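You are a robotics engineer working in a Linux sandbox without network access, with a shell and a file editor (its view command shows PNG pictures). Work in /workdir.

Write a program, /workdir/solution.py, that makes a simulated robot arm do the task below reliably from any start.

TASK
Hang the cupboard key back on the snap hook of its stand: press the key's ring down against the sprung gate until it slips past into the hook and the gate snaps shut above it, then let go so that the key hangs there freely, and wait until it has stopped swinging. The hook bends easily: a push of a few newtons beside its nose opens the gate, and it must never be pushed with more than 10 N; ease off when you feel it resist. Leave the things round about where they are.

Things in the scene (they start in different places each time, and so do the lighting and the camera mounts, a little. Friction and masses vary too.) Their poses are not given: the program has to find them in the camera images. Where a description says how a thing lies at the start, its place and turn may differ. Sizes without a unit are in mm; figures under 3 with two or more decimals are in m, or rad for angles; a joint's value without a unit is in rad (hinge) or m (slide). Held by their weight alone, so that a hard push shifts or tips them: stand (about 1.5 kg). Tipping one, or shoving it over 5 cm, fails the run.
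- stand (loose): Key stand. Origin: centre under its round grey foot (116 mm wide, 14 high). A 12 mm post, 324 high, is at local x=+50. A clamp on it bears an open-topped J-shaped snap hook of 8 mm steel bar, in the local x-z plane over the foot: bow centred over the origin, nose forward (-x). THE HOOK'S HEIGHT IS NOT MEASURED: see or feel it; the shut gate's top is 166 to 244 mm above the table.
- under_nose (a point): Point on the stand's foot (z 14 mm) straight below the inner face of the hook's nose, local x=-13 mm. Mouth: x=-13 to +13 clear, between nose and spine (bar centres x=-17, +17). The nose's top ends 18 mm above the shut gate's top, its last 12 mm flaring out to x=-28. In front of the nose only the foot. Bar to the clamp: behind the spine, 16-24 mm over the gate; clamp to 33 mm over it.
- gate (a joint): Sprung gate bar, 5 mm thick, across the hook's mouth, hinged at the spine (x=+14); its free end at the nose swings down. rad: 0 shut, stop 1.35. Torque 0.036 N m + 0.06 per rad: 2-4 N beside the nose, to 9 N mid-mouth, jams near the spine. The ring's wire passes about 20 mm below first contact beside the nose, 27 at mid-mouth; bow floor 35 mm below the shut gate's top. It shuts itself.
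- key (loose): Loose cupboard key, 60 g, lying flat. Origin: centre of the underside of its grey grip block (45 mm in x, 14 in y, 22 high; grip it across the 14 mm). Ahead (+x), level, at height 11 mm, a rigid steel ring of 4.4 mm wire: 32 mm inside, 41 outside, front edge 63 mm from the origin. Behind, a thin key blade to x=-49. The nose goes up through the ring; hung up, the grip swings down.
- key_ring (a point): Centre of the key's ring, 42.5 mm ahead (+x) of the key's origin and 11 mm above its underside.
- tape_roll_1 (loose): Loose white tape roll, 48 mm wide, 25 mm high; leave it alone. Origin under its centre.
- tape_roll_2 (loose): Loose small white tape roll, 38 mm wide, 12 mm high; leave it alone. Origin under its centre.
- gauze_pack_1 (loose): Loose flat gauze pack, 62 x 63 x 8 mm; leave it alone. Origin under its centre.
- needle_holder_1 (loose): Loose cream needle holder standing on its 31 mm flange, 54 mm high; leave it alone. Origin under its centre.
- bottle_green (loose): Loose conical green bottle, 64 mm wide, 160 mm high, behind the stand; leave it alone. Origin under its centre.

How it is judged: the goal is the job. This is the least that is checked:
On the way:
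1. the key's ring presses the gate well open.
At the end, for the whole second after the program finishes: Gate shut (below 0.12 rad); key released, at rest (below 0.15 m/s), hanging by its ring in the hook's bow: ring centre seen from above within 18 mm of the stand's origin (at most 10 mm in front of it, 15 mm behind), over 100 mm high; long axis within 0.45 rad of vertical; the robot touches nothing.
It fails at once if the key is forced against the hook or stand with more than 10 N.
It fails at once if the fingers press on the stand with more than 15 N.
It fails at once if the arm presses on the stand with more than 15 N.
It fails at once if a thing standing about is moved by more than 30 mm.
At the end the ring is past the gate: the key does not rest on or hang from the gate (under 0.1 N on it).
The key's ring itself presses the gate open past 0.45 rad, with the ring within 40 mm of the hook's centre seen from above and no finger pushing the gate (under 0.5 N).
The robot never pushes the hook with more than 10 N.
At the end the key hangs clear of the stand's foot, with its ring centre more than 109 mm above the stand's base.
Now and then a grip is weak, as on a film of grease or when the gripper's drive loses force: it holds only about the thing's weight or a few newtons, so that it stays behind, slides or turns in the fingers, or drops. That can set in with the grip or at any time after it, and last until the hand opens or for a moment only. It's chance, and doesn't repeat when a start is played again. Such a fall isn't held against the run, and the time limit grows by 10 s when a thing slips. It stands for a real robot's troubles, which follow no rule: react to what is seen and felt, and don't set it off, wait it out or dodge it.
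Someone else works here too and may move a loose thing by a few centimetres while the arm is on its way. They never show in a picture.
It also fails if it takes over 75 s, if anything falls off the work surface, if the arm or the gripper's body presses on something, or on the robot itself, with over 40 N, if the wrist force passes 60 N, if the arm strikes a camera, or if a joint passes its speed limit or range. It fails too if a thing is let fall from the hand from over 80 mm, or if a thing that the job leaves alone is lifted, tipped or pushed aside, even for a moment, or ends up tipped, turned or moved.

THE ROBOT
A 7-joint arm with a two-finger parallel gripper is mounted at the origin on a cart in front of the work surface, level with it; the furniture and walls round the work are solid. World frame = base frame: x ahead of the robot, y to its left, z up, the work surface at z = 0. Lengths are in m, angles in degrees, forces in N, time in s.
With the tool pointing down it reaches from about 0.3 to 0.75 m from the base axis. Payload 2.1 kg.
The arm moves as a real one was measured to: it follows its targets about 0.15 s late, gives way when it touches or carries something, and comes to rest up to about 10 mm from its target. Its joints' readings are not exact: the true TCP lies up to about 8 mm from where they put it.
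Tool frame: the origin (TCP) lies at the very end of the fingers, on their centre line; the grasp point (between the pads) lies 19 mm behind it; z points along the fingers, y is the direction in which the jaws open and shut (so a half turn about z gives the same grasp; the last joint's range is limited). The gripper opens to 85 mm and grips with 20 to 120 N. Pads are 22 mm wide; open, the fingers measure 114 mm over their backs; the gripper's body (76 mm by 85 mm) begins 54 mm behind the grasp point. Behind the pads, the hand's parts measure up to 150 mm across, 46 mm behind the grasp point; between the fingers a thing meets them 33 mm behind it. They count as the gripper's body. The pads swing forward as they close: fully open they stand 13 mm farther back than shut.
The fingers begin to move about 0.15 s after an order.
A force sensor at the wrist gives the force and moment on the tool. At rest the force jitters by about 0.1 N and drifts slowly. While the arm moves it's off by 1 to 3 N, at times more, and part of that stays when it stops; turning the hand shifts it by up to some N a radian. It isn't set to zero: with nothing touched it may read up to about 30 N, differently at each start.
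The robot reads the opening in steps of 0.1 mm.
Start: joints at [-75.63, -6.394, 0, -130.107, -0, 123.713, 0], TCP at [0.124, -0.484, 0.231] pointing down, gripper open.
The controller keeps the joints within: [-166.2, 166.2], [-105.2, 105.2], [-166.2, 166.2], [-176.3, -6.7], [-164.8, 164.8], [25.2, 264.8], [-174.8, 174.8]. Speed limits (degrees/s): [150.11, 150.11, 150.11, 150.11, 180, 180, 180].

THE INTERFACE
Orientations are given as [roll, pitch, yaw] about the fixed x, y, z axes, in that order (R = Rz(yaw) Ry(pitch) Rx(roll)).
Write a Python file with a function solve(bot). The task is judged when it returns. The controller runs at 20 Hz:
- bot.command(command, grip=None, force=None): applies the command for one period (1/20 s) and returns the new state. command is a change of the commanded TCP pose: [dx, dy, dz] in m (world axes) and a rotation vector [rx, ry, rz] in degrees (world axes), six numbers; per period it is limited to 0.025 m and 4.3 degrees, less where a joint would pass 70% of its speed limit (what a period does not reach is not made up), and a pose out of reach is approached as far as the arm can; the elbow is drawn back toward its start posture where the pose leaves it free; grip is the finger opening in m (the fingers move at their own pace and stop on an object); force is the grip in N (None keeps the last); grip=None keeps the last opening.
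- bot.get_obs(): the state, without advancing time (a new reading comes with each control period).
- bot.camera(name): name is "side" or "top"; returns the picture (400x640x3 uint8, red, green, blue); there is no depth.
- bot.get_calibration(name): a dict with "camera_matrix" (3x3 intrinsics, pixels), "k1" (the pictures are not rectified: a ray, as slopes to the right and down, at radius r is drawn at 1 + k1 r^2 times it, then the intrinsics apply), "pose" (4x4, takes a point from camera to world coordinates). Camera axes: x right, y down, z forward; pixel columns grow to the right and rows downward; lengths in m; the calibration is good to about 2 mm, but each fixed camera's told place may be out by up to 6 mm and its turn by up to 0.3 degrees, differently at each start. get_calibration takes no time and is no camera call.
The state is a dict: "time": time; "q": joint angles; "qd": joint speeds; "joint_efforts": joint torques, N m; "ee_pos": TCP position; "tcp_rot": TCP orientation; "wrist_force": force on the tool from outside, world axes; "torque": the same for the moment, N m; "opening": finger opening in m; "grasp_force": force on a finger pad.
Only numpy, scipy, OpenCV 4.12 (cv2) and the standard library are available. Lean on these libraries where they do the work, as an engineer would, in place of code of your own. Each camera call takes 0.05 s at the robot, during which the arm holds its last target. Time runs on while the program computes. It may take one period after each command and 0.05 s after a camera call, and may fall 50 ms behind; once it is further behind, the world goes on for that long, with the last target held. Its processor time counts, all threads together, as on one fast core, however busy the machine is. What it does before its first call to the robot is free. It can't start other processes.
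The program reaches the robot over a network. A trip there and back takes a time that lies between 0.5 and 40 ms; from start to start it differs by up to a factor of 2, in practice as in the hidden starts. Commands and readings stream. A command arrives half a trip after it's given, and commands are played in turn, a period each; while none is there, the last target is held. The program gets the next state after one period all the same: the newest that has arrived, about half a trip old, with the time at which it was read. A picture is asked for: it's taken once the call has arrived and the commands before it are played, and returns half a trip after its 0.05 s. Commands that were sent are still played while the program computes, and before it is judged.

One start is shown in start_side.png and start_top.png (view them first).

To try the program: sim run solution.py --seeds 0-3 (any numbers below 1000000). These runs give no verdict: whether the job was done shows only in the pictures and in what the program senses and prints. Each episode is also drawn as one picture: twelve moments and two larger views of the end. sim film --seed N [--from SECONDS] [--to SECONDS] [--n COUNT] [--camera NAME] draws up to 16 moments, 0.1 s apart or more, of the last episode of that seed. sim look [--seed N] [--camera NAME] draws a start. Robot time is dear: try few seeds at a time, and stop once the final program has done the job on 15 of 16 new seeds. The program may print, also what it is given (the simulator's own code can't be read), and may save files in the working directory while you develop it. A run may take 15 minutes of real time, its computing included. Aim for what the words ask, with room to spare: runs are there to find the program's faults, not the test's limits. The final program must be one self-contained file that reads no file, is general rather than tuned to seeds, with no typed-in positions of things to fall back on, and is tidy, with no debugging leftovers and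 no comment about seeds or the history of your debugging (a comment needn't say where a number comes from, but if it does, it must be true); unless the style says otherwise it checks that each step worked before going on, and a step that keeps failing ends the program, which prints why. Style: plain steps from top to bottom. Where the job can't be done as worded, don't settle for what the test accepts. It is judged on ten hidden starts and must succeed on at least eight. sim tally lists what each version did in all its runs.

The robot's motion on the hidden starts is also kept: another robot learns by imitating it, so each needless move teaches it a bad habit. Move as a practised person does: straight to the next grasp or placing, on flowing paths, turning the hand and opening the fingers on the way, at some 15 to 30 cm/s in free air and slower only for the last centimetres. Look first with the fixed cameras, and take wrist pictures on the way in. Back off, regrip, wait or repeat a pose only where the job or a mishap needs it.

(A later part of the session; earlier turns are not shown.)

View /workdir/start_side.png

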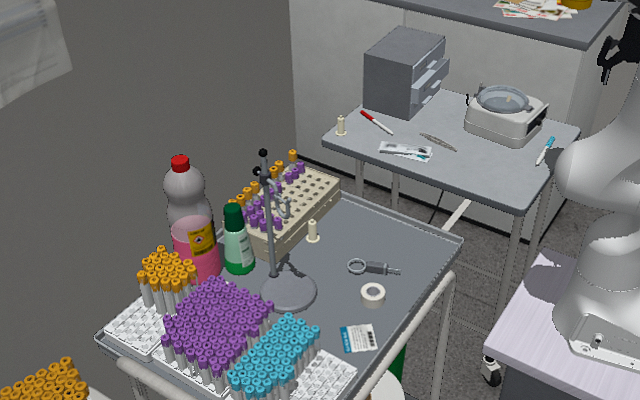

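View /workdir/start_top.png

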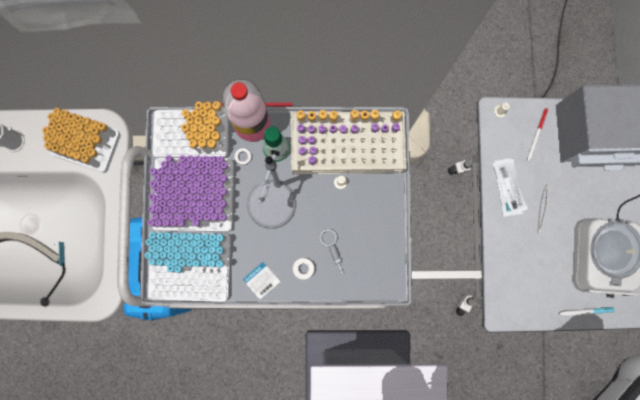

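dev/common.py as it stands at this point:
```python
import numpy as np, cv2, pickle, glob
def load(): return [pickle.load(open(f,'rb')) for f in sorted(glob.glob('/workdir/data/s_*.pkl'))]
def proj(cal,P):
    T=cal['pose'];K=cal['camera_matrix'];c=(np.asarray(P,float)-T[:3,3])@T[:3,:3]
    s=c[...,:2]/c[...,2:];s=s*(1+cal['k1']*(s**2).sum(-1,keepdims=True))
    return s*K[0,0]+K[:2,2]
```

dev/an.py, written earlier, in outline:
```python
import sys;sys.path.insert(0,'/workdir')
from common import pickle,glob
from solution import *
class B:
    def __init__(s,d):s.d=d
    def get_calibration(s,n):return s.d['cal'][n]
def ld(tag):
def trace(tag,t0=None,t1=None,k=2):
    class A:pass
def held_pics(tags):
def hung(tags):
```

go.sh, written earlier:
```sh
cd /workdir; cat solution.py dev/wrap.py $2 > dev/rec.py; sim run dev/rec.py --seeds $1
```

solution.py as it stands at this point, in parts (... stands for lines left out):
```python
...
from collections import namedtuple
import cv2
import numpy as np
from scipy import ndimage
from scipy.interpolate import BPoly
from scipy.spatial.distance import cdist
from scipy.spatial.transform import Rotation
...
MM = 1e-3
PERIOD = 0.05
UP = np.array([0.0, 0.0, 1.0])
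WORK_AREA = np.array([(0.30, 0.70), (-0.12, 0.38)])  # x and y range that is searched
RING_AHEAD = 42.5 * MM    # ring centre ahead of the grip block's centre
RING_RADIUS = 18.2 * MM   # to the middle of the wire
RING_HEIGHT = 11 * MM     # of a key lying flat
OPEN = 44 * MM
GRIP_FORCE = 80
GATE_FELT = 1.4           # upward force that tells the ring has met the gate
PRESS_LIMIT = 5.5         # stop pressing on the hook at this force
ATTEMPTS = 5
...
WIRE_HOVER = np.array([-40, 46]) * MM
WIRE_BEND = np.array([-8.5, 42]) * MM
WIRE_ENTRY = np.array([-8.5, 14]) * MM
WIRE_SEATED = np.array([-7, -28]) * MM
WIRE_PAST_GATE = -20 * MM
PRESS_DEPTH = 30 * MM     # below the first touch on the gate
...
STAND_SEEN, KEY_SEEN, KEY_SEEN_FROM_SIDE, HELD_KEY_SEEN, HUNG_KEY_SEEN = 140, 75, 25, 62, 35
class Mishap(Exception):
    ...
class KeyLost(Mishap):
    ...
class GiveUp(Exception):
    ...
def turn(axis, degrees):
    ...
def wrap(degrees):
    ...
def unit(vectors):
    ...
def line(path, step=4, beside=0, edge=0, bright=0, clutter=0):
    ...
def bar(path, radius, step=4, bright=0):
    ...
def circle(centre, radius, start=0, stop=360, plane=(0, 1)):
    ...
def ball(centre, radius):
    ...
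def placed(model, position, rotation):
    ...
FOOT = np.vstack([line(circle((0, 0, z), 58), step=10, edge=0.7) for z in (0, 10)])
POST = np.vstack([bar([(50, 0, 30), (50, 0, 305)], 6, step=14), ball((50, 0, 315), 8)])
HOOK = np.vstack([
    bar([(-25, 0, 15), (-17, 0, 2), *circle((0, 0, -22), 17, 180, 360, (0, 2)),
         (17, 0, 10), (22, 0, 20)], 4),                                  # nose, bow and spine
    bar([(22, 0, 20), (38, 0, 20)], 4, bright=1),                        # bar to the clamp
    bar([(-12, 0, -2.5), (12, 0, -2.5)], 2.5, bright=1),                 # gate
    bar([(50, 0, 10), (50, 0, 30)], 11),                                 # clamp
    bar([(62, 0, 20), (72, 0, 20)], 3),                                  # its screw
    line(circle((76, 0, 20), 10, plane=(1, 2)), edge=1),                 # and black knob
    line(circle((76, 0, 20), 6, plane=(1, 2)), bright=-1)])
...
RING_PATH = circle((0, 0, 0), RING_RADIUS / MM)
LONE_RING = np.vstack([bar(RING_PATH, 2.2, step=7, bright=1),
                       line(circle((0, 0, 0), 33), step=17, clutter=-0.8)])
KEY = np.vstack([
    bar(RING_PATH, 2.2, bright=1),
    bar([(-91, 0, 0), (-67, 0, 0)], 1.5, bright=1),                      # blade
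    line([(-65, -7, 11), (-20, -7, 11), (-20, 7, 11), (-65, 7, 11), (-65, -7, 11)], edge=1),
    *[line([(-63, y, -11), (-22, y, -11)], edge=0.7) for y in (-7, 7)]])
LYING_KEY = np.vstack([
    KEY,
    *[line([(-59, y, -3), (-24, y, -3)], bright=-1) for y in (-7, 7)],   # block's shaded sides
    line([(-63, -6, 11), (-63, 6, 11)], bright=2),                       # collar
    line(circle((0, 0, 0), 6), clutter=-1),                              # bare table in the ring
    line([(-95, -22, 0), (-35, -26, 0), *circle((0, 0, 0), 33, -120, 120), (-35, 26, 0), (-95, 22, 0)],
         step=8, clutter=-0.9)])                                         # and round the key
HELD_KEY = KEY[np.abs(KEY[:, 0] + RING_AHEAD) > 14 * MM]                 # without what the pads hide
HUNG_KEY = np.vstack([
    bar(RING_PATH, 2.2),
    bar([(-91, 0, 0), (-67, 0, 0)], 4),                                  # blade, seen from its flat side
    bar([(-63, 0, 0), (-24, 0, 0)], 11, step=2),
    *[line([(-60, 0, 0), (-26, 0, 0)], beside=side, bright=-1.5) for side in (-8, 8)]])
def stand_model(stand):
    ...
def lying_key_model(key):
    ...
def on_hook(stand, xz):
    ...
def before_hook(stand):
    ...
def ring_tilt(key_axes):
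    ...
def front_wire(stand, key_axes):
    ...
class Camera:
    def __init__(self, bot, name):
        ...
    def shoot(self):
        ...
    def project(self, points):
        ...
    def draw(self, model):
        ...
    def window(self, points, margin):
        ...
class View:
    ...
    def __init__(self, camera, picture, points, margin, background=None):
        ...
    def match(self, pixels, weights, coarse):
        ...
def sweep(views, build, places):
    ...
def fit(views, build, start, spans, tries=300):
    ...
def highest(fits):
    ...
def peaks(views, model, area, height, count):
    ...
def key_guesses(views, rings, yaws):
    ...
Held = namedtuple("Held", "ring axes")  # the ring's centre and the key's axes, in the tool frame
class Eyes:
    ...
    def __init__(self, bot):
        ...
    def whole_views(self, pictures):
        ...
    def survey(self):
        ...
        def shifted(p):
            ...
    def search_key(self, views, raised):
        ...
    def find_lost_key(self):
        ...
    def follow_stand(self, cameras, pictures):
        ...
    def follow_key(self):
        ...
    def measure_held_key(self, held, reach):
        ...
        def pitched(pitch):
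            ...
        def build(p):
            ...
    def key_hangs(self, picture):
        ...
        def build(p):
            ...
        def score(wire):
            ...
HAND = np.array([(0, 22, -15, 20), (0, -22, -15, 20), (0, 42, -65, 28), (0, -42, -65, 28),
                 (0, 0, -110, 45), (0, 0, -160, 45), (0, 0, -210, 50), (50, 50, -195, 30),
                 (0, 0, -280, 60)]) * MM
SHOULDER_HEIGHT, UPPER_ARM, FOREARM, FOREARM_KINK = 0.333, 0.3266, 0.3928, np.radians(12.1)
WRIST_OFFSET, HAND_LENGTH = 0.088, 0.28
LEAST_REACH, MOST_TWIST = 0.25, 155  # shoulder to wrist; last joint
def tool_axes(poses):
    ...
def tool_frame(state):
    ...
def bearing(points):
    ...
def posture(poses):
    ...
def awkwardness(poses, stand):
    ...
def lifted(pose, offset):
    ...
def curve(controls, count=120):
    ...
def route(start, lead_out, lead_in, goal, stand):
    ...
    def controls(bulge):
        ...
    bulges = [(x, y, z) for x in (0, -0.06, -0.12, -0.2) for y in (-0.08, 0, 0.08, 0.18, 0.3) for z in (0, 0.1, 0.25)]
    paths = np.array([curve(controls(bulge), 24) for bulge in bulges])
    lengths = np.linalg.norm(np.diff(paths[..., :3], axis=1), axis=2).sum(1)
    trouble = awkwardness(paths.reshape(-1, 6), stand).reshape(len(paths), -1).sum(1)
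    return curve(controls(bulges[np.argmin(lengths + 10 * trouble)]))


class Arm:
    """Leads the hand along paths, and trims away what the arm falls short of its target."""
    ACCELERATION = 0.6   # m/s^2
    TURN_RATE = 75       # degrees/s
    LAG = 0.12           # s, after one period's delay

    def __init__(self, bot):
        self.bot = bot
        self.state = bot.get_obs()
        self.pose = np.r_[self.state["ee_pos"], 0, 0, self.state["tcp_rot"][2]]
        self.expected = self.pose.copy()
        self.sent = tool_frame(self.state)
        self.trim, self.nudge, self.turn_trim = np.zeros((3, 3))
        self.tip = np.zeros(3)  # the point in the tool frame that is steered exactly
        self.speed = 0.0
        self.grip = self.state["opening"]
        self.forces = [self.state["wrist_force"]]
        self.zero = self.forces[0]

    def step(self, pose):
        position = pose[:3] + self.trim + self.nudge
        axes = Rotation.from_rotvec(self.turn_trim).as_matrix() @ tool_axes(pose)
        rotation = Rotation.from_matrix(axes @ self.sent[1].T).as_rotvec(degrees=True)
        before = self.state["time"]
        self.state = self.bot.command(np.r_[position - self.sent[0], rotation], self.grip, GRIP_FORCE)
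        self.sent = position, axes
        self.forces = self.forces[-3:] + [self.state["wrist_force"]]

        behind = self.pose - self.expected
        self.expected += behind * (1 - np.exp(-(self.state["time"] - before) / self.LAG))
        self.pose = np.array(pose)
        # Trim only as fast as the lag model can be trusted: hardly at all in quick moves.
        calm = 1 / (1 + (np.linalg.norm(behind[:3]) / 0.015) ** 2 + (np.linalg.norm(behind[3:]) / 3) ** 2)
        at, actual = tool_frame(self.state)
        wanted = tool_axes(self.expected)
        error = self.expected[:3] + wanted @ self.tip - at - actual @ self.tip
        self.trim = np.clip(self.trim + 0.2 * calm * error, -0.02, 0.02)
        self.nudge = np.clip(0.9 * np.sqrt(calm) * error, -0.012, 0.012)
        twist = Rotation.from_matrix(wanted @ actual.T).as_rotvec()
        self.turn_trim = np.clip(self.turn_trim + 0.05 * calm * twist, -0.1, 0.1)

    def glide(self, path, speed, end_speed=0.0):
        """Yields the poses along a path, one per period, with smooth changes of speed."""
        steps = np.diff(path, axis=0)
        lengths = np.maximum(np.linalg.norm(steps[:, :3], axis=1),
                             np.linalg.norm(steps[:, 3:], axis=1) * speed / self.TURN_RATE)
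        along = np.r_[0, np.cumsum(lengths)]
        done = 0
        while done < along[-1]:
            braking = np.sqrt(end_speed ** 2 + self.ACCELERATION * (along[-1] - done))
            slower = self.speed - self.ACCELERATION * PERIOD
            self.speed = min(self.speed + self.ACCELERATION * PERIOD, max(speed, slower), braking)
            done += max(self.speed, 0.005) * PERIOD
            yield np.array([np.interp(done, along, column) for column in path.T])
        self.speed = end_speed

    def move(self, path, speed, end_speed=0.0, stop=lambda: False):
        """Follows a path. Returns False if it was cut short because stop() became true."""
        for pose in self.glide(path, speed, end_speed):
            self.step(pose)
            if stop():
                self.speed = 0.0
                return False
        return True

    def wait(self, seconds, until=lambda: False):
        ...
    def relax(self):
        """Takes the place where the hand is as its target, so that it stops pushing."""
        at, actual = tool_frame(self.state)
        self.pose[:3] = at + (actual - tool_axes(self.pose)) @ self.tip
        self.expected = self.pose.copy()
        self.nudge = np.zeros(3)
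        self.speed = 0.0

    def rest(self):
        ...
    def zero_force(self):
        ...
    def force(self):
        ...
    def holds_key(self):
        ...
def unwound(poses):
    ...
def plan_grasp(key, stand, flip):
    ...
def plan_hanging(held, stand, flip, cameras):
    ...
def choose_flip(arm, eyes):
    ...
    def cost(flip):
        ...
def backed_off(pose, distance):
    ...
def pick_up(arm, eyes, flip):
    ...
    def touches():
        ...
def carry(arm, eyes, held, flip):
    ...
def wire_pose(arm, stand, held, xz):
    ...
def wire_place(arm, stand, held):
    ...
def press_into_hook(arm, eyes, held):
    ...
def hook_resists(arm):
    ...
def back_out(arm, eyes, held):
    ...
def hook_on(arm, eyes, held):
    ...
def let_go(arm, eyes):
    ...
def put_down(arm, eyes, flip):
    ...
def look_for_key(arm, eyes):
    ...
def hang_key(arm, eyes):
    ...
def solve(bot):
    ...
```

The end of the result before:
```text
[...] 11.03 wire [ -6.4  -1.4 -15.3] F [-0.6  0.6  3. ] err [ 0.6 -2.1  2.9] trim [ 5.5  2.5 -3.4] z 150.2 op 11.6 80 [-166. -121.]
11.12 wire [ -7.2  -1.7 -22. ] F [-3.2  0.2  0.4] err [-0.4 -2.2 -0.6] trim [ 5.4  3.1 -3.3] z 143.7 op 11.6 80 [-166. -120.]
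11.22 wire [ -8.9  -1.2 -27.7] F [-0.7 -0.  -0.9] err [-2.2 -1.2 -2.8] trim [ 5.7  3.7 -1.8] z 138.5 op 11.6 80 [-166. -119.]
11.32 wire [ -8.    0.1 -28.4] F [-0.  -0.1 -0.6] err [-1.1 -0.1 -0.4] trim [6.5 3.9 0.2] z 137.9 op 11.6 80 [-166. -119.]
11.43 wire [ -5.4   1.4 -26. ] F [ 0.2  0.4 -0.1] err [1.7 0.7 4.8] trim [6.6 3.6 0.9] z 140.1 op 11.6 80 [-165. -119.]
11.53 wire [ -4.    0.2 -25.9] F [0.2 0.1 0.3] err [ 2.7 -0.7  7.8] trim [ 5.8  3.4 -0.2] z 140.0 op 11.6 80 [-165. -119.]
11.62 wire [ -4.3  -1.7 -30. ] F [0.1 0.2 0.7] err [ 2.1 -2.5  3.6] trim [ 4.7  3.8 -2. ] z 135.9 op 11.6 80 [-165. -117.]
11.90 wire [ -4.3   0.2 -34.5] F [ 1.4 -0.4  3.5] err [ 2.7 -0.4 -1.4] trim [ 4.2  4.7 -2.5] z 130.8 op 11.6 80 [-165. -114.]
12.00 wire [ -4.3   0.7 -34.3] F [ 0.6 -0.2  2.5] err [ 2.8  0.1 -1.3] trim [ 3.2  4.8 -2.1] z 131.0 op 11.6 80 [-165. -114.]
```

```bash
cd /workdir/dev; cat > id.py <<'E'
from common import *
from scipy.optimize import least_squares
np.set_printoptions(suppress=True,precision=3,linewidth=200)
runs=[]
for f in sorted(glob.glob('../data/p_*')):
    L=pickle.load(open(f,'rb'))['log'];runs.append((np.array([s['time'] for p,s in L]),np.array([p[:3] for p,s in L]),np.array([s['ee_pos'] for p,s in L])))
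for tag in(66149,65925,52197,67448):
    L=pickle.load(open(f'../data/r_{tag}.pkl','rb'))['log'];L=[l for l in L if l[0]['time']<9.3]
    tr=np.array([np.zeros(3)]+[l[2] for l in L[:-1]])
    runs.append((np.array([l[0]['time'] for l in L]),np.array([l[1][:3] for l in L])+tr,np.array([l[0]['ee_pos'] for l in L])))
def basis(x):
    a=np.arctan2(x[1],x[0]);return np.array([[np.cos(a),np.sin(a),0],[-np.sin(a),np.cos(a),0],[0,0,1]])
def sim(p,r):
    t,u,y=r;dt=.0125;T=np.arange(t[0],t[-1]+dt,dt)
    tt=np.c_[t-.0499,t].ravel();uu=np.stack([np.vstack([u[:1],u[:-1]]),u],1).reshape(-1,3)
    U=np.stack([np.interp(T-p[9],tt,c) for c in uu.T],1);x=y[0].copy();v=np.zeros(3);X=[]
    w2=p[:3]**2;c=2*p[3:6]*p[:3];fr=p[6:9]*1e-3
    for k in range(len(T)):
        X.append(x);B=basis(x);vl=B@v
        a=w2*(B@(U[k]-x)-fr*np.tanh(vl/.015))-c*vl;v=v+dt*a@B;x=x+dt*v
    X=np.array(X);return np.stack([np.interp(t,T,c) for c in X.T],1)
def res(p):
    o=[]
    for r in runs:
        e=(sim(p,r)-r[2])*1e3;o.append((e[4:]-e[:-4]).ravel())
    return np.concatenate(o)
r=least_squares(res,[10,10,10,.6,.6,.6,2,2,2,.03],loss='soft_l1',diff_step=1e-2,max_nfev=25);print(r.x,np.std(r.fun))
E
OMP_NUM_THREADS=1 python3 id.py
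```

```text
[11.092 15.239 11.21   0.472  0.359  0.397  2.296  0.13   2.683  0.088] 1.8047857671680454
```

```bash
cd /workdir; python3 - <<'E'
s=open('solution.py').read()
def rep(a,b):
    global s
    assert s.count(a)==1,(s.count(a),a); s=s.replace(a,b)
def between(a,b,new):
    global s
    i=s.index(a);j=s.index(b,i) if b else len(s);s=s[:i]+new+s[j:]
between("class Arm:","    def glide(",'''class Arm:
    """Leads the hand along paths. Friction holds the arm some mm short of its targets; that
    shortfall is estimated against a model of its lag and added to the targets as a trim."""
    ACCELERATION = 0.6            # m/s^2
    TURN_RATE = 75                # degrees/s
    FREQUENCY, DAMPING = 12, 0.5  # lag model: a spring (rad/s), two periods behind the targets

    def __init__(self, bot):
        self.bot = bot
        self.state = bot.get_obs()
        self.pose = np.r_[self.state["ee_pos"], 0, 0, self.state["tcp_rot"][2]]
        self.sent = tool_frame(self.state)
        self.targets = [self.pose.copy()] * 3
        self.expected, self.expected_rate = self.pose.copy(), np.zeros(6)
        self.trim, self.turn_trim = np.zeros(3), np.zeros(3)
        self.tip = np.zeros(3)  # the point in the tool frame that is steered exactly
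        self.speed = 0.0
        self.grip = self.state["opening"]
        self.forces = [self.state["wrist_force"]]
        self.zero = self.forces[0]

    def predict(self, target):
        """Runs the lag model for one period."""
        self.targets = self.targets[1:] + [target]
        for _ in range(5):
            pull = self.FREQUENCY * (self.targets[0] - self.expected) - 2 * self.DAMPING * self.expected_rate
            self.expected_rate += self.FREQUENCY * pull * PERIOD / 5
            self.expected += self.expected_rate * PERIOD / 5

    def step(self, pose):
        target = lifted(pose, self.trim)
        axes = Rotation.from_rotvec(self.turn_trim).as_matrix() @ tool_axes(pose)
        rotation = Rotation.from_matrix(axes @ self.sent[1].T).as_rotvec(degrees=True)
        before = self.state["time"]
        self.state = self.bot.command(np.r_[target[:3] - self.sent[0], rotation], self.grip, GRIP_FORCE)
        self.pose, self.sent = np.array(pose), (target[:3], axes)
        self.forces = self.forces[-3:] + [self.state["wrist_force"]]

        for _ in range(round((self.state["time"] - before) / PERIOD) - 1):
            self.predict(self.targets[-1])  # periods spent looking or computing
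        self.predict(target)
        rates = np.linalg.norm(self.expected_rate.reshape(2, 3), axis=1)
        trust = 1 / (1 + (rates[0] / 0.15) ** 2 + (rates[1] / 30) ** 2)  # little in quick moves
        at, actual = tool_frame(self.state)
        wanted = tool_axes(self.expected)
        shortfall = self.expected[:3] + wanted @ self.tip - at - actual @ self.tip
        self.trim += 0.22 * trust * (np.clip(shortfall, -0.02, 0.02) - self.trim)
        twist = Rotation.from_matrix(wanted @ actual.T).as_rotvec()
        self.turn_trim = np.clip(self.turn_trim + 0.04 * trust * twist, -0.1, 0.1)

''')
rep('''        self.expected = self.pose.copy()
        self.nudge = np.zeros(3)
        self.speed = 0.0
''','''        self.speed = 0.0
''')
open('solution.py','w').write(s)
E
bash dev/go.sh 12-15 | grep -v "drawn" | tee dev/last.txt; cd dev; python3 -c "
from an import *
import re
T=re.findall(r'tag (\d+)',open('last.txt').read());[fmax(t) for t in T];hung(T)
for t in T[:2]: trace(t,3.2,6.0);print();trace(t);print()"
```

```text
seed 12: ran (24.11 s, 0.68 s of it while the program computed)
  peaks (forces smoothed over 0.04 s; joint_speed as a share of its limit): {'wrist_N': 6.42, 'joint_speed': 0.35}
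  printed:
    The key hangs still on the hook.
    tag 47124 stand [501.5 273.1 192.2 -14.2]
     0.00-0.64 Eyes.survey [502.8 152.7  11.  349.5] 170
     3.69-3.77 Eyes.follow_key [502.8 152.7  11.  349.5] 80
     7.02-7.28 held (array([43.3, -1.8, -8. ]), np.float64(-0.0)) 125
       wire [-6.   1.3  4.5]
     7.28-9.78 press_into_hook None 125
     9.78-9.94 held (array([43.1, -0.7, -6.7]), np.float64(-0.0)) 101
       wire [ -3.7  -3.6 -31. ]
     22.73-22.73 Eyes.key_hangs True 29
     9.94-22.73 let_go None 29
seed 13: ran (24.47 s, 0.68 s of it while the program computed)
  peaks (forces smoothed over 0.04 s; joint_speed as a share of its limit): {'wrist_N': 7.66, 'joint_speed': 0.43}; upsets: ['key was moved 32 mm at 2.6 s']
  printed:
    The key hangs still on the hook.
    tag 66293 stand [488.7 242.5 170.9 -10. ]
     0.00-0.64 Eyes.survey [423.2  66.7  11.  218.7] 153
     3.49-3.57 Eyes.follow_key [405.6  39.9  11.  217.6] 51
     7.92-8.16 held (array([37.6,  2. , -6.1]), np.float64(0.0)) 133
       wire [-5.8  2.7 10.1]
     8.16-10.76 press_into_hook None 133
     10.76-10.97 held (array([34.9,  1.9, -0.6]), np.float64(9.1)) 111
       wire [ -2.4   1.7 -32.1]
     23.11-23.16 Eyes.key_hangs True 29
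     10.97-23.16 let_go None 29
seed 14: ran (25.73 s, 0.7 s of it while the program computed)
  peaks (forces smoothed over 0.04 s; joint_speed as a share of its limit): {'wrist_N': 5.66, 'joint_speed': 0.4}
  printed:
    The key hangs still on the hook.
    tag 42280 stand [469.6 134.6 175.4   6.9]
     0.00-0.66 Eyes.survey [510.1  -6.4  11.  357.3] 137
     3.26-3.33 Eyes.follow_key [510.1  -6.4  11.  357.3] 45
     6.63-6.87 held (array([44. , -5.2, -6.3]), np.float64(-0.0)) 77
       wire [-5.2 -1.6  0.9]
     6.87-9.47 press_into_hook None 77
     9.47-9.67 held (array([ 44.8,  -4.2, -10.8]), np.float64(-0.0)) 75
       wire [ -7.6  -1.  -26.6]
     24.38-24.38 Eyes.key_hangs True 18
     9.67-24.38 let_go None 18
seed 15: ran (26.37 s, 0.7 s of it while the program computed)
  peaks (forces smoothed over 0.04 s; joint_speed as a share of its limit): {'wrist_N': 7.25, 'joint_speed': 0.45}
  printed:
    The key hangs still on the hook.
    tag 46043 stand [535.6 258.8 209.3 -20.9]
     0.00-0.67 Eyes.survey [423.7 187.   11.  107.7] 153
     3.62-3.70 Eyes.follow_key [423.7 187.   11.  107.7] 92
     9.60-9.87 held (array([-33.5,   1.7,  -5.6]), np.float64(-0.0)) 110
       wire [-5.5  2.8  3.4]
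     9.87-12.47 press_into_hook None 110
     12.47-12.64 held (array([-33.9,   1.4,  -5.5]), np.float64(0.0)) 121
       wire [ -5.8  -2.5 -30.5]
     25.00-25.00 Eyes.key_hangs True 25
     12.69-25.00 let_go None 25
4 run
47124 ['pick_ 14.7N@5.27 z5', 'carry 3.8N@5.67 z15', 'press 3.6N@9.43 z141'] q4 -160.0 q7 61.0 q5 45.0
66293 ['pick_ 25.3N@5.17 z5', 'carry 7.4N@5.32 z5', 'press 3.7N@9.81 z140'] q4 -162.0 q7 163.0 q5 76.0
42280 ['pick_ 19.6N@4.83 z5', 'carry 3.4N@5.43 z56', 'press 3.6N@8.82 z145'] q4 -167.0 q7 8.0 q5 11.0
46043 ['pick_ 21.1N@5.20 z4', 'carry 5.4N@5.35 z5', 'press 3.5N@11.97 z171'] q4 -161.0 q7 150.0 q5 28.0
3.29 wire [  25.5 -176.5  -30. ] F [ 0.4 -0.4 -0.2] err [-19.  -18.4  19.3] trim [ 5.5  7.4 -2. ] z 153.6 op 44.0 0 [-147.   24.]
3.39 wire [  31.4 -154.4  -41.6] F [0.4 0.3 0.2] err [-15.8 -14.4  19.4] trim [ 6.4  7.4 -2.7] z 142.2 op 44.0 0 [-145.   26.]
3.49 wire [  36.6 -136.3  -54.4] F [-0.4 -0.1  0.3] err [-12.   -9.7  19.1] trim [ 7.3  7.5 -3.5] z 129.6 op 44.0 0 [-143.   29.]
3.59 wire [  40.4 -122.1  -68.3] F [-0.1  0.6 -0.3] err [-8.  -3.3 17.7] trim [ 8.2  7.4 -4.3] z 116.0 op 44.0 0 [-141.   31.]
3.69 wire [  43.3 -113.4  -82.9] F [1.2 0.1 0.2] err [-4.   2.2 14. ] trim [ 8.9  7.1 -4.9] z 101.9 op 44.0 0 [-140.   33.]
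3.87 wire [  47.  -109.8 -103.5] F [-0.2 -0.3 -1.6] err [ 0.4  4.5 -0.1] trim [ 9.3  6.4 -4.6] z 81.9 op 44.0 0 [-139.   34.]
3.97 wire [  49.  -110.  -107.9] F [ 0.4 -0.2  0.3] err [2.3 3.8 7.6] trim [ 9.1  5.4 -3.2] z 77.6 op 44.0 0 [-138.   35.]
4.07 wire [  49.9 -110.9 -113.1] F [-0.5  0.3  0.8] err [ 3.   2.7 14.2] trim [ 8.4  4.8 -2.8] z 72.2 op 44.0 0 [-138.   35.]
4.17 wire [  49.9 -111.6 -121.9] F [-0.6 -0.1  0.5] err [ 2.7  2.  17.3] trim [ 7.8  4.3 -3.5] z 63.3 op 44.0 0 [-138.   36.]
4.27 wire [  48.9 -112.6 -134.3] F [-0.8  0.1 -0.2] err [ 1.5  1.3 14.5] trim [ 7.4  4.  -4.3] z 51.0 op 44.0 0 [-139.   37.]
4.37 wire [  48.  -113.2 -147.1] F [-0.2  0.1 -0.8] err [0.5 1.  5.7] trim [ 7.2  3.7 -4.9] z 38.2 op 44.0 0 [-139.   38.]
4.47 wire [  47.6 -113.3 -156.8] F [-0.3 -0.4 -0.4] err [0.2 1.  1.1] trim [ 7.1  3.5 -4.9] z 28.6 op 44.0 0 [-139.   38.]
4.57 wire [  47.9 -113.3 -162. ] F [-0.3 -0.6 -0.2] err [0.4 1.  0.8] trim [ 7.1  3.2 -4. ] z 23.3 op 44.0 0 [-139.   38.]
4.67 wire [  48.4 -113.3 -164.7] F [-0.2 -0.4 -0.4] err [1.  0.9 2.9] trim [ 6.9  3.  -3.1] z 20.4 op 44.0 0 [-139.   38.]
4.77 wire [  48.7 -113.4 -167.2] F [0.1 0.2 0.2] err [1.3 0.8 5.2] trim [ 6.5  2.8 -2.9] z 17.7 op 44.0 0 [-139.   38.]
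4.87 wire [  48.8 -113.6 -170.7] F [-0.2 -0.4  0.1] err [1.3 0.5 6.1] trim [ 6.2  2.6 -3.2] z 14.2 op 44.0 0 [-139.   38.]
4.97 wire [  48.5 -113.9 -175.1] F [-0.2 -0.5  0.1] err [0.9 0.3 2.2] trim [ 5.9  2.6 -3.7] z 9.7 op 44.0 0 [-139.   39.]
5.07 wire [  48.4 -114.1 -178.7] F [-0.3 -0.5 -0.5] err [ 0.8  0.1 -1.4] trim [ 5.8  2.5 -3.7] z 6.1 op 41.6 0 [-139.   39.]
5.17 wire [  48.8 -114.2 -179.8] F [-0.4 -0.2 -0.4] err [ 1.2 -0.1 -2.7] trim [ 5.5  2.5 -3.3] z 4.8 op 27.0 0 [-139.   39.]
5.27 wire [  49.4 -114.  -179.7] F [-4.4 -2.1 13.9] err [ 1.8 -0.1 -2.8] trim [ 5.1  2.5 -2.6] z 4.7 op 12.6 64 [-139.   39.]
5.37 wire [  49.7 -113.6 -179.4] F [-0.8 -0.5  1.9] err [ 2.2  0.1 -4.1] trim [ 4.4  2.4 -2. ] z 4.9 op 12.2 82 [-139.   39.]
5.47 wire [  49.8 -113.5 -179.1] F [-0.6 -0.6 -0.1] err [  2.5  -0.  -11.5] trim [ 3.8  2.3 -1.2] z 5.0 op 12.2 82 [-139.   39.]
5.57 wire [  50.5 -112.7 -177.3] F [-0.6 -0.5 -2. ] err [  3.9   0.  -23.3] trim [3.2 2.1 0.1] z 6.7 op 12.2 82 [-139.   39.]
5.67 wire [  54.4 -109.6 -168.2] F [-0.2 -0.9 -3.6] err [ 10.2   0.1 -34.2] trim [2.3 1.8 2.1] z 15.1 op 12.2 81 [-139.   38.]
5.77 wire [  58.5 -105.6 -149.9] F [ 0.7 -0.1 -2.5] err [ 18.9  -1.9 -40.7] trim [0.8 1.4 3.8] z 32.3 op 12.2 81 [-139.   37.]
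5.87 wire [  57.8 -100.4 -123.7] F [ 2.1 -1.4 -0.5] err [ 24.7  -4.5 -38.8] trim [-0.9  1.2  5. ] z 57.5 op 12.2 81 [-140.   36.]
5.97 wire [ 50.6 -92.9 -93.5] F [ 1.4 -0.5 -0.8] err [ 26.5  -6.  -31.8] trim [-2.4  0.9  5.9] z 86.4 op 12.2 81 [-141.   34.]

6.27 wire [  4.5 -62.9 -18.8] F [-1.   0.3  0.1] err [ 18.1 -11.6 -17. ] trim [-5.7 -0.3  6.7] z 155.3 op 12.2 81 [-147.   33.]
6.37 wire [-14.7 -51.3  -0.9] F [ 0.3 -1.  -1.3] err [ 11.8 -12.5 -13.7] trim [-6.1 -0.5  6.8] z 171.0 op 12.2 81 [-150.   33.]
6.47 wire [-33.  -39.4  14.6] F [ 0.3  0.1 -0.7] err [  4.4 -11.9 -10.4] trim [-6.2 -0.7  7. ] z 184.3 op 12.2 81 [-151.   33.]
6.57 wire [-47.6 -27.8  28. ] F [-1.5 -0.7 -1.2] err [ -2.1 -10.5  -7.5] trim [-5.9 -0.8  7.2] z 195.4 op 12.2 81 [-153.   33.]
6.67 wire [-57.4 -18.   39.2] F [-0.7 -1.  -0.3] err [-8.8 -9.8 -5. ] trim [-5.3 -0.8  7.3] z 204.1 op 12.2 81 [-154.   34.]
6.77 wire [-61.9  -9.5  48.5] F [-0.6 -0.1  0.1] err [-16.8  -4.7   0.7] trim [-4.4 -0.6  7.3] z 211.0 op 12.2 81 [-155.   35.]
6.87 wire [-61.1  -4.4  53.8] F [-1.2  0.3 -0.5] err [-18.6  -0.2   5.3] trim [-2.9 -0.1  7.2] z 214.7 op 12.2 81 [-155.   36.]
6.97 wire [-55.7  -5.3  55.9] F [ 0.5  0.6 -0.4] err [-13.7  -2.5   6.8] trim [-0.2  0.7  6.4] z 216.0 op 12.2 81 [-155.   36.]
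7.33 wire [-48.4  -4.1  52.1] F [ 0.1 -0.8 -0.5] err [-5.9 -3.5  2.5] trim [2.7 2.1 4.9] z 211.7 op 12.2 81 [-155.   37.]
7.43 wire [-48.   -3.6  52.4] F [ 0.1 -1.1 -0.2] err [-9.7 -2.   3.9] trim [4.6 3.  4.2] z 212.0 op 12.2 81 [-155.   37.]
7.53 wire [-45.3  -3.4  52.9] F [-0.1 -0.6 -0.2] err [-12.4  -1.    6. ] trim [5.7 3.5 3.5] z 212.3 op 12.2 81 [-155.   37.]
7.63 wire [-39.2  -3.6  52. ] F [-0.2 -0.8  0.4] err [-11.8  -1.3   7.3] trim [6.9 4.  2.5] z 211.2 op 12.2 81 [-154.   37.]
7.73 wire [-31.8  -3.9  49. ] F [ 0.3 -0.8  0.2] err [-9.7 -2.   7.3] trim [8.  4.6 1.4] z 208.2 op 12.2 81 [-154.   38.]
7.83 wire [-24.8  -3.3  44.5] F [ 0.5 -0.8 -0.3] err [-7.3 -1.9  6.6] trim [8.9 5.4 0.6] z 203.8 op 12.2 81 [-153.   38.]
7.93 wire [-18.9  -2.2  39. ] F [ 0.5 -0.5 -0.1] err [-5.2 -1.3  5.8] trim [9.5 5.9 0.3] z 198.4 op 12.2 81 [-152.   39.]
8.03 wire [-14.2  -0.9  33.3] F [ 0.5 -0.8 -0.8] err [-3.1 -0.4  5.4] trim [9.7 6.1 0.3] z 192.8 op 12.2 81 [-152.   39.]
8.13 wire [-10.4   0.   27.6] F [ 0.  -0.9 -0.7] err [-1.1  0.1  5.4] trim [9.7 6.2 0.4] z 187.1 op 12.2 81 [-151.   40.]
8.23 wire [-8.   0.5 21.7] F [ 0.7  0.1 -0.8] err [0.6 0.1 5.5] trim [9.5 6.1 0.6] z 181.3 op 12.2 81 [-151.   42.]
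8.33 wire [-6.8  0.6 15.8] F [ 0.4 -1.  -0.9] err [ 1.7 -0.   3.4] trim [9.2 6.  0.8] z 175.5 op 12.2 81 [-151.   43.]
8.43 wire [-6.6  0.8 10.9] F [ 0.5 -0.8 -0.5] err [1.8 0.2 1.5] trim [8.8 6.  1. ] z 170.5 op 12.2 81 [-151.   45.]
8.53 wire [-6.7  1.1  7.9] F [ 0.2 -0.7 -0.8] err [1.8 0.5 1.4] trim [8.3 5.8 1.4] z 167.5 op 12.2 81 [-151.   46.]
8.63 wire [-6.6  1.2  6. ] F [ 0.2 -0.5 -0.3] err [1.8 0.6 2.5] trim [7.8 5.5 1.6] z 165.5 op 12.2 81 [-151.   47.]
8.73 wire [-6.2  1.1  4.7] F [-0.2 -0.8  1.4] err [2.2 0.5 4.1] trim [7.3 5.3 1.6] z 164.1 op 12.2 82 [-151.   48.]
8.83 wire [-5.6  1.   4.1] F [-0.1 -0.9  1.9] err [2.8 0.3 6.2] trim [6.7 5.2 1. ] z 163.3 op 12.2 82 [-151.   49.]
8.93 wire [-5.5  0.9  2.4] F [ 0.  -1.2  2.3] err [2.8 0.2 7.4] trim [ 6.   5.1 -0.2] z 161.4 op 12.2 82 [-151.   50.]
9.03 wire [-5.7  0.7 -0.5] F [ 0.2 -1.1  2.8] err [2.5 0.  7.4] trim [ 5.4  5.  -1.4] z 158.4 op 12.2 82 [-151.   51.]
9.13 wire [-6.1  0.4 -4.2] F [-0.  -1.3  2.4] err [ 2.  -0.1  6.6] trim [ 4.9  4.9 -2.4] z 154.7 op 12.2 82 [-151.   53.]
9.23 wire [-6.9  0.1 -8.5] F [-0.9 -1.4  2.9] err [ 1.1 -0.2  5.4] trim [ 4.6  4.9 -3.2] z 150.4 op 12.2 82 [-151.   54.]
9.33 wire [ -7.8  -0.3 -13.1] F [-1.5 -1.1  2.6] err [-0.1 -0.3  3.9] trim [ 4.5  4.9 -3.6] z 145.9 op 12.2 82 [-151.   56.]
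9.43 wire [ -8.9  -0.6 -17.8] F [-3.5 -0.6  0.5] err [-1.4 -0.4  2.2] trim [ 4.7  5.  -3.7] z 141.3 op 12.2 82 [-151.   57.]
9.53 wire [ -9.4  -2.  -23.6] F [-0.  -0.8 -0.9] err [-2.3 -1.6 -0.3] trim [ 5.4  5.1 -3.1] z 135.8 op 12.2 81 [-151.   59.]
9.63 wire [ -7.5  -3.2 -27.4] F [ 0.4 -0.7 -0.2] err [-1.  -3.1 -1. ] trim [ 5.9  5.7 -2. ] z 132.1 op 12.2 81 [-150.   60.]
9.73 wire [ -5.3  -3.3 -29.3] F [ 0.5 -0.9 -0.4] err [ 1.2 -3.5 -3. ] trim [ 5.7  6.7 -1. ] z 130.0 op 12.2 81 [-150.   61.]
9.99 wire [ -4.7   0.5 -28.8] F [ 0.2 -0.4 -0.3] err [ 2.7 -0.  -2.5] trim [ 5.1  7.5 -0.4] z 130.5 op 12.2 81 [-150.   61.]
10.09 wire [ -5.2   1.1 -28.7] F [ 0.3 -0.8 -0.7] err [ 2.4  0.6 -2.5] trim [4.3 7.3 0.4] z 130.6 op 12.2 81 [-150.   61.]
10.19 wire [ -5.2   1.3 -28.6] F [ 0.3 -0.8  0.1] err [ 2.4  0.8 -2.4] trim [3.7 7.1 1.1] z 130.7 op 21.8 0 [-150.   61.]
10.29 wire [ -5.1   1.5 -28.3] F [ 0.3 -0.7  0.1] err [ 2.6  1.  -2.1] trim [3.2 6.9 1.5] z 131.0 op 36.7 0 [-150.   61.]
10.39 wire [ -5.2   1.7 -28.2] F [ 0.3 -0.6  0.2] err [ 3.2  1.2 -3.4] trim [2.5 6.6 2. ] z 131.0 op 44.0 0 [-150.   61.]
10.49 wire [ -5.5   2.  -28.2] F [ 0.4 -0.8 -0.2] err [  6.1   1.8 -10.1] trim [1.8 6.2 2.6] z 131.1 op 44.0 0 [-150.   61.]

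3.29 wire [ -27.6 -201.9  -30.8] F [ 0.1  0.6 -0.3] err [-15.8 -11.9  21.2] trim [ 7.   6.2 -2.1] z 133.3 op 44.0 0 [-146.  141.]
3.39 wire [ -21.7 -190.5  -43.3] F [ 0.5  0.8 -0.6] err [-10.7  -8.2  21.2] trim [ 8.3  6.6 -3.2] z 120.8 op 44.0 0 [-145.  148.]
3.49 wire [ -17.1 -181.5  -56.8] F [-0.3  2.5  0.3] err [-5.2 -2.4 18.6] trim [ 9.3  7.1 -4.4] z 107.5 op 44.0 0 [-144.  154.]
3.67 wire [ -13.5 -174.4  -79.2] F [ 1.  -0.  -0.7] err [2.3 7.4 0.9] trim [ 9.8  7.  -5. ] z 85.4 op 44.0 0 [-143.  159.]
3.77 wire [ -13.1 -175.1  -86.1] F [0.1 1.  0.2] err [ 7.8 14.6  1.3] trim [ 9.8  5.9 -4.1] z 78.6 op 44.0 0 [-142.  160.]
3.87 wire [ -14.  -181.9  -91.1] F [ 0.4 -0.1  0.1] err [10.5 14.9  4.8] trim [ 9.1  4.7 -3. ] z 73.6 op 44.0 0 [-143.  160.]
3.97 wire [ -16.9 -191.2  -97.4] F [ 0.6 -0.7  0.7] err [ 9.6 11.   8.6] trim [ 8.   3.8 -2.4] z 67.3 op 44.0 0 [-144.  160.]
4.07 wire [ -20.9 -200.2 -105.1] F [ 0.1 -1.4  0. ] err [ 5.8  5.1 12.4] trim [ 7.   3.  -2.1] z 59.4 op 44.0 0 [-145.  160.]
4.17 wire [ -24.1 -206.4 -113.9] F [ 0.6 -0.4 -0.2] err [ 1.7  0.2 13.3] trim [ 6.4  2.6 -2.4] z 50.6 op 44.0 0 [-146.  160.]
4.27 wire [ -25.9 -208.6 -123.2] F [ 0.  -1.3 -0. ] err [-0.6 -1.5  8.8] trim [ 6.2  2.7 -3.1] z 41.3 op 44.0 0 [-147.  161.]
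4.37 wire [ -26.5 -207.9 -131.4] F [-0.1 -0.7 -0. ] err [-1.1 -0.6  5.7] trim [ 6.4  2.8 -3.9] z 33.2 op 44.0 0 [-147.  161.]
4.47 wire [ -26.7 -207.1 -137.7] F [ 0.3 -1.   0.5] err [-1.2  0.3  4.5] trim [ 6.7  2.7 -4.1] z 27.0 op 44.0 0 [-147.  162.]
4.57 wire [ -26.8 -207.  -143. ] F [ 0.4 -0.6  0.8] err [-1.2  0.5  4.2] trim [ 7.   2.6 -3.9] z 21.7 op 44.0 0 [-147.  162.]
4.67 wire [ -26.8 -207.3 -147.7] F [ 0.4 -0.4 -0. ] err [-1.3  0.2  4.5] trim [ 7.3  2.6 -3.6] z 17.0 op 44.0 0 [-147.  163.]
4.77 wire [ -26.7 -207.5 -152.1] F [ 0.2 -0.5  0.2] err [-1.3 -0.   4.6] trim [ 7.6  2.6 -3.5] z 12.6 op 44.0 0 [-147.  163.]
4.87 wire [ -26.4 -207.6 -156.2] F [ 0.1 -0.2  0. ] err [-1.  -0.1  1. ] trim [ 7.9  2.6 -3.6] z 8.5 op 44.0 0 [-147.  163.]
4.97 wire [ -25.8 -207.2 -158.9] F [ 0.3 -0.5  0. ] err [-0.3  0.1 -1.7] trim [ 8.1  2.6 -3.6] z 5.8 op 41.6 0 [-147.  163.]
5.07 wire [ -24.7 -207.2 -159.6] F [ 0.2 -0.6  0. ] err [ 0.7 -0.  -2.4] trim [ 8.   2.5 -3.2] z 5.1 op 27.0 0 [-147.  163.]
5.17 wire [ -23.7 -207.2 -159.6] F [-7.9 -1.9 24. ] err [ 1.7 -0.2 -2.4] trim [ 7.6  2.6 -2.6] z 5.1 op 12.6 64 [-146.  163.]
5.27 wire [ -22.8 -207.2 -159.3] F [ 0.2 -0.1 -0.3] err [ 2.6 -0.3 -3.6] trim [ 7.   2.6 -2.1] z 5.4 op 12.2 80 [-146.  163.]
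5.37 wire [ -22.6 -206.9 -159.3] F [ 0.3 -1.   0.6] err [  3.   -0.3 -11.2] trim [ 6.3  2.7 -1.5] z 5.3 op 12.2 80 [-146.  163.]
5.47 wire [ -22.  -205.1 -158.1] F [-0.3  0.3 -1.4] err [  4.5   0.1 -23.3] trim [ 5.6  2.5 -0.2] z 6.6 op 12.2 80 [-146.  163.]
5.57 wire [ -17.3 -202.5 -150.9] F [ 0.4 -0.7 -1.5] err [ 11.   -1.6 -34.8] trim [4.6 2.  1.9] z 14.3 op 12.2 80 [-146.  161.]
5.67 wire [ -11.2 -198.9 -134.8] F [ 0.8 -1.1 -2.2] err [ 20.4  -5.6 -41.3] trim [3.1 1.6 3.8] z 30.7 op 12.2 80 [-146.  157.]
5.77 wire [  -9.1 -193.4 -111. ] F [ 2.4 -1.1 -2. ] err [ 26.1  -8.3 -36.7] trim [1.9 1.4 4.9] z 54.8 op 12.2 80 [-147.  151.]
5.87 wire [ -12.6 -186.   -84.9] F [ 0.5 -0.3  0.9] err [ 25.6  -7.5 -25.1] trim [1.1 1.2 5.5] z 80.9 op 12.2 80 [-149.  143.]
5.97 wire [ -19.9 -178.7  -63.2] F [0.5 0.1 1.9] err [ 20.6  -6.1 -15.4] trim [0.4 0.9 5.9] z 102.2 op 12.2 80 [-151.  137.]

7.17 wire [-53.1 -64.3  29.6] F [-0.9 -1.3 -0.4] err [  1.7 -11.4  -2.5] trim [0.9 0.8 7.3] z 176.7 op 12.2 80 [-162.   82.]
7.27 wire [-55.1 -51.3  34.6] F [-1.2 -2.1 -0.4] err [  0.6 -10.   -1.8] trim [1.  1.1 7.3] z 179.6 op 12.2 80 [-162.   79.]
7.37 wire [-57.4 -39.5  38.6] F [-0.7 -2.4 -0.1] err [-1.3 -8.5 -1.4] trim [1.1 1.5 7.4] z 181.5 op 12.2 80 [-162.   76.]
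7.47 wire [-59.4 -29.8  41.5] F [-0.7 -2.4 -0.2] err [-3.8 -7.5 -1.1] trim [1.2 1.9 7.5] z 182.8 op 12.2 80 [-162.   74.]
7.57 wire [-60.9 -21.5  44.6] F [-0.9 -2.5 -0.5] err [-6.7 -6.2  0.3] trim [1.5 2.5 7.6] z 184.6 op 12.2 80 [-162.   72.]
7.67 wire [-61.1 -14.6  48.4] F [-0.7 -2.  -0.4] err [-10.1  -4.5   3.4] trim [2.1 3.2 7.5] z 187.3 op 12.2 80 [-161.   70.]
7.77 wire [-58.8 -10.2  52.4] F [-0.3 -2.   0.2] err [-11.9  -2.9   7.4] trim [3.1 4.1 6.7] z 190.3 op 12.2 80 [-161.   69.]
7.87 wire [-54.1  -8.5  54.2] F [-0.5 -1.5 -0.3] err [-7.7 -3.1  8.8] trim [4.5 5.2 5. ] z 191.5 op 12.2 80 [-160.   69.]
8.21 wire [-46.9  -3.3  46.5] F [ 0.1 -0.3 -0.5] err [ 0.  -0.4  1.4] trim [5.9 6.6 2.7] z 184.1 op 13.8 6 [-159.   69.]
8.31 wire [-46.5  -2.5  46.5] F [-0.1 -0.2 -0.4] err [-4.   0.6  1.7] trim [5.7 6.4 2.4] z 184.0 op 12.0 83 [-159.   69.]
8.41 wire [-44.1  -2.5  47.2] F [-0.6  0.2 -0.6] err [-7.4  0.5  3.2] trim [5.6 6.1 2. ] z 184.6 op 12.0 83 [-159.   69.]
8.51 wire [-38.8  -3.4  47.6] F [-0.5 -0.1 -0.4] err [-8.  -0.9  5. ] trim [5.9 6.2 1.2] z 184.8 op 12.0 83 [-158.   69.]
8.61 wire [-32.5  -4.   46.5] F [-0.2 -0.1 -0.1] err [-7.5 -2.3  5.9] trim [6.3 6.6 0.2] z 183.7 op 12.0 83 [-158.   69.]
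8.71 wire [-26.2  -3.9  43.7] F [-0.1 -0.6  0. ] err [-6.5 -3.   6.1] trim [ 6.7  7.2 -0.7] z 180.9 op 12.0 83 [-157.   69.]
8.81 wire [-20.6  -3.   39.6] F [-0.5 -0.1 -0.5] err [-5.5 -2.7  5.9] trim [ 7.   7.8 -1.2] z 176.9 op 12.0 83 [-156.   70.]
8.91 wire [-15.7  -1.7  34.6] F [-0.6 -0.2  0. ] err [-4.  -2.1  5.9] trim [ 7.3  8.1 -1.5] z 172.0 op 12.0 83 [-155.   72.]
9.01 wire [-11.6  -0.6  29.1] F [ 0.3 -0.4 -0.3] err [-2.  -1.5  5.9] trim [ 7.4  8.3 -1.6] z 166.5 op 12.0 83 [-154.   74.]
9.11 wire [-8.7  0.1 23. ] F [ 0.1 -1.1 -0.1] err [ 0.1 -1.2  5.8] trim [ 7.3  8.4 -1.6] z 160.4 op 12.0 83 [-153.   77.]
9.21 wire [-7.   0.6 16.6] F [ 0.2 -0.4 -0.2] err [ 1.6 -0.9  2.2] trim [ 7.1  8.5 -1.5] z 154.1 op 12.0 83 [-153.   80.]
9.31 wire [-6.5  1.4 11.4] F [-0.7 -1.1  1. ] err [ 2.2 -0.   0.1] trim [ 6.7  8.4 -1.2] z 149.0 op 12.0 84 [-152.   82.]
9.41 wire [-5.7  3.  10.1] F [-0.4 -0.7  1.7] err [3.2 1.4 1.7] trim [ 6.1  8.  -0.7] z 147.5 op 12.0 84 [-152.   83.]
9.51 wire [-5.6  3.6  9.8] F [-0.1 -0.6  1.9] err [3.5 2.  4.2] trim [ 5.1  7.2 -1. ] z 147.0 op 12.0 84 [-152.   85.]
9.61 wire [-5.7  3.1  8.9] F [-0.2  0.1  2.6] err [3.4 1.6 6. ] trim [ 4.3  6.6 -1.7] z 145.9 op 12.0 84 [-152.   86.]
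9.71 wire [-5.8  1.9  6.7] F [-0.1 -0.1  3. ] err [3.  0.5 6.8] trim [ 3.6  6.2 -2.7] z 143.7 op 12.0 84 [-152.   87.]
9.81 wire [-5.9  0.2  3.4] F [-1.1 -0.4  3.5] err [ 2.6 -1.1  6.5] trim [ 3.   6.2 -3.7] z 140.4 op 12.0 84 [-152.   89.]
9.91 wire [-6.2 -0.9 -0.4] F [-1.  -0.6  3. ] err [ 1.9 -2.   5.7] trim [ 2.6  6.5 -4.6] z 136.6 op 12.0 84 [-151.   91.]
10.01 wire [-7.2 -1.2 -4.7] F [-1.7 -0.4  2.9] err [ 0.8 -2.   4.5] trim [ 2.3  7.  -5.2] z 132.3 op 12.0 84 [-151.   93.]
10.11 wire [-8.5 -0.7 -9.3] F [-2.  -0.8  2.3] err [-0.6 -1.3  3. ] trim [ 2.4  7.3 -5.5] z 127.9 op 12.0 84 [-151.   94.]
10.21 wire [-10.3  -0.5 -15.1] F [ 0.   0.1 -0.7] err [-2.6 -0.7  0.5] trim [ 2.9  7.3 -5.2] z 122.4 op 12.0 84 [-151.   96.]
10.31 wire [ -9.4  -0.9 -19.8] F [-0.1 -0.6  0.2] err [-2.1 -1.1 -1. ] trim [ 3.7  7.5 -4.2] z 117.9 op 12.0 84 [-150.   97.]
10.41 wire [ -6.7  -0.6 -22. ] F [ 0.4 -0.7  0.4] err [ 0.5 -1.2 -0.2] trim [ 3.8  7.8 -3.2] z 115.7 op 12.0 84 [-150.   98.]
10.51 wire [ -4.8   0.2 -23.2] F [ 0.2 -1.1  2.6] err [ 2.5 -0.6  1.5] trim [ 3.1  8.1 -2.8] z 114.4 op 12.0 84 [-149.   98.]
10.61 wire [ -4.    1.2 -23.4] F [ 0.4 -1.6  3.1] err [3.5 0.2 1.2] trim [ 2.3  8.  -2.8] z 114.1 op 12.0 84 [-149.   99.]
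10.71 wire [ -4.1   1.4 -23.4] F [ 1.2 -1.2  2.6] err [ 0.1  0.1 -0.2] trim [ 1.6  6.8 -1.3] z 114.1 op 12.0 84 [-149.  100.]
11.02 wire [ -3.6   1.4 -23.1] F [ 0.4 -0.5  0.7] err [0.6 0.  0. ] trim [ 0.8  7.1 -2.6] z 114.3 op 12.0 84 [-149.  100.]
11.12 wire [ -3.6   1.5 -23.2] F [ 0.5 -0.6  0.8] err [ 0.6  0.1 -0. ] trim [ 0.9  7.  -2.4] z 114.3 op 12.0 84 [-149.  100.]
11.22 wire [ -3.8   1.5 -23.4] F [ 0.2 -0.3  0.2] err [ 0.4  0.2 -0.3] trim [ 0.9  7.  -2.3] z 114.0 op 21.5 0 [-149.  100.]
11.32 wire [ -4.2   1.6 -24.3] F [ 0.1 -0.2  0.2] err [-0.1  0.3 -1. ] trim [ 0.9  6.9 -2.3] z 113.3 op 36.6 0 [-149.  100.]
11.42 wire [ -4.3   1.6 -24.6] F [ 0.2 -0.4  0.1] err [ 0.5  0.3 -2.6] trim [ 1.   6.8 -2. ] z 113.0 op 44.0 0 [-149.  100.]
11.52 wire [ -4.4   1.8 -24.6] F [ 0.  -0.6 -0. ] err [ 4.1  0.3 -9.2] trim [ 1.   6.8 -1.6] z 113.0 op 44.0 0 [-149.  100.]
```

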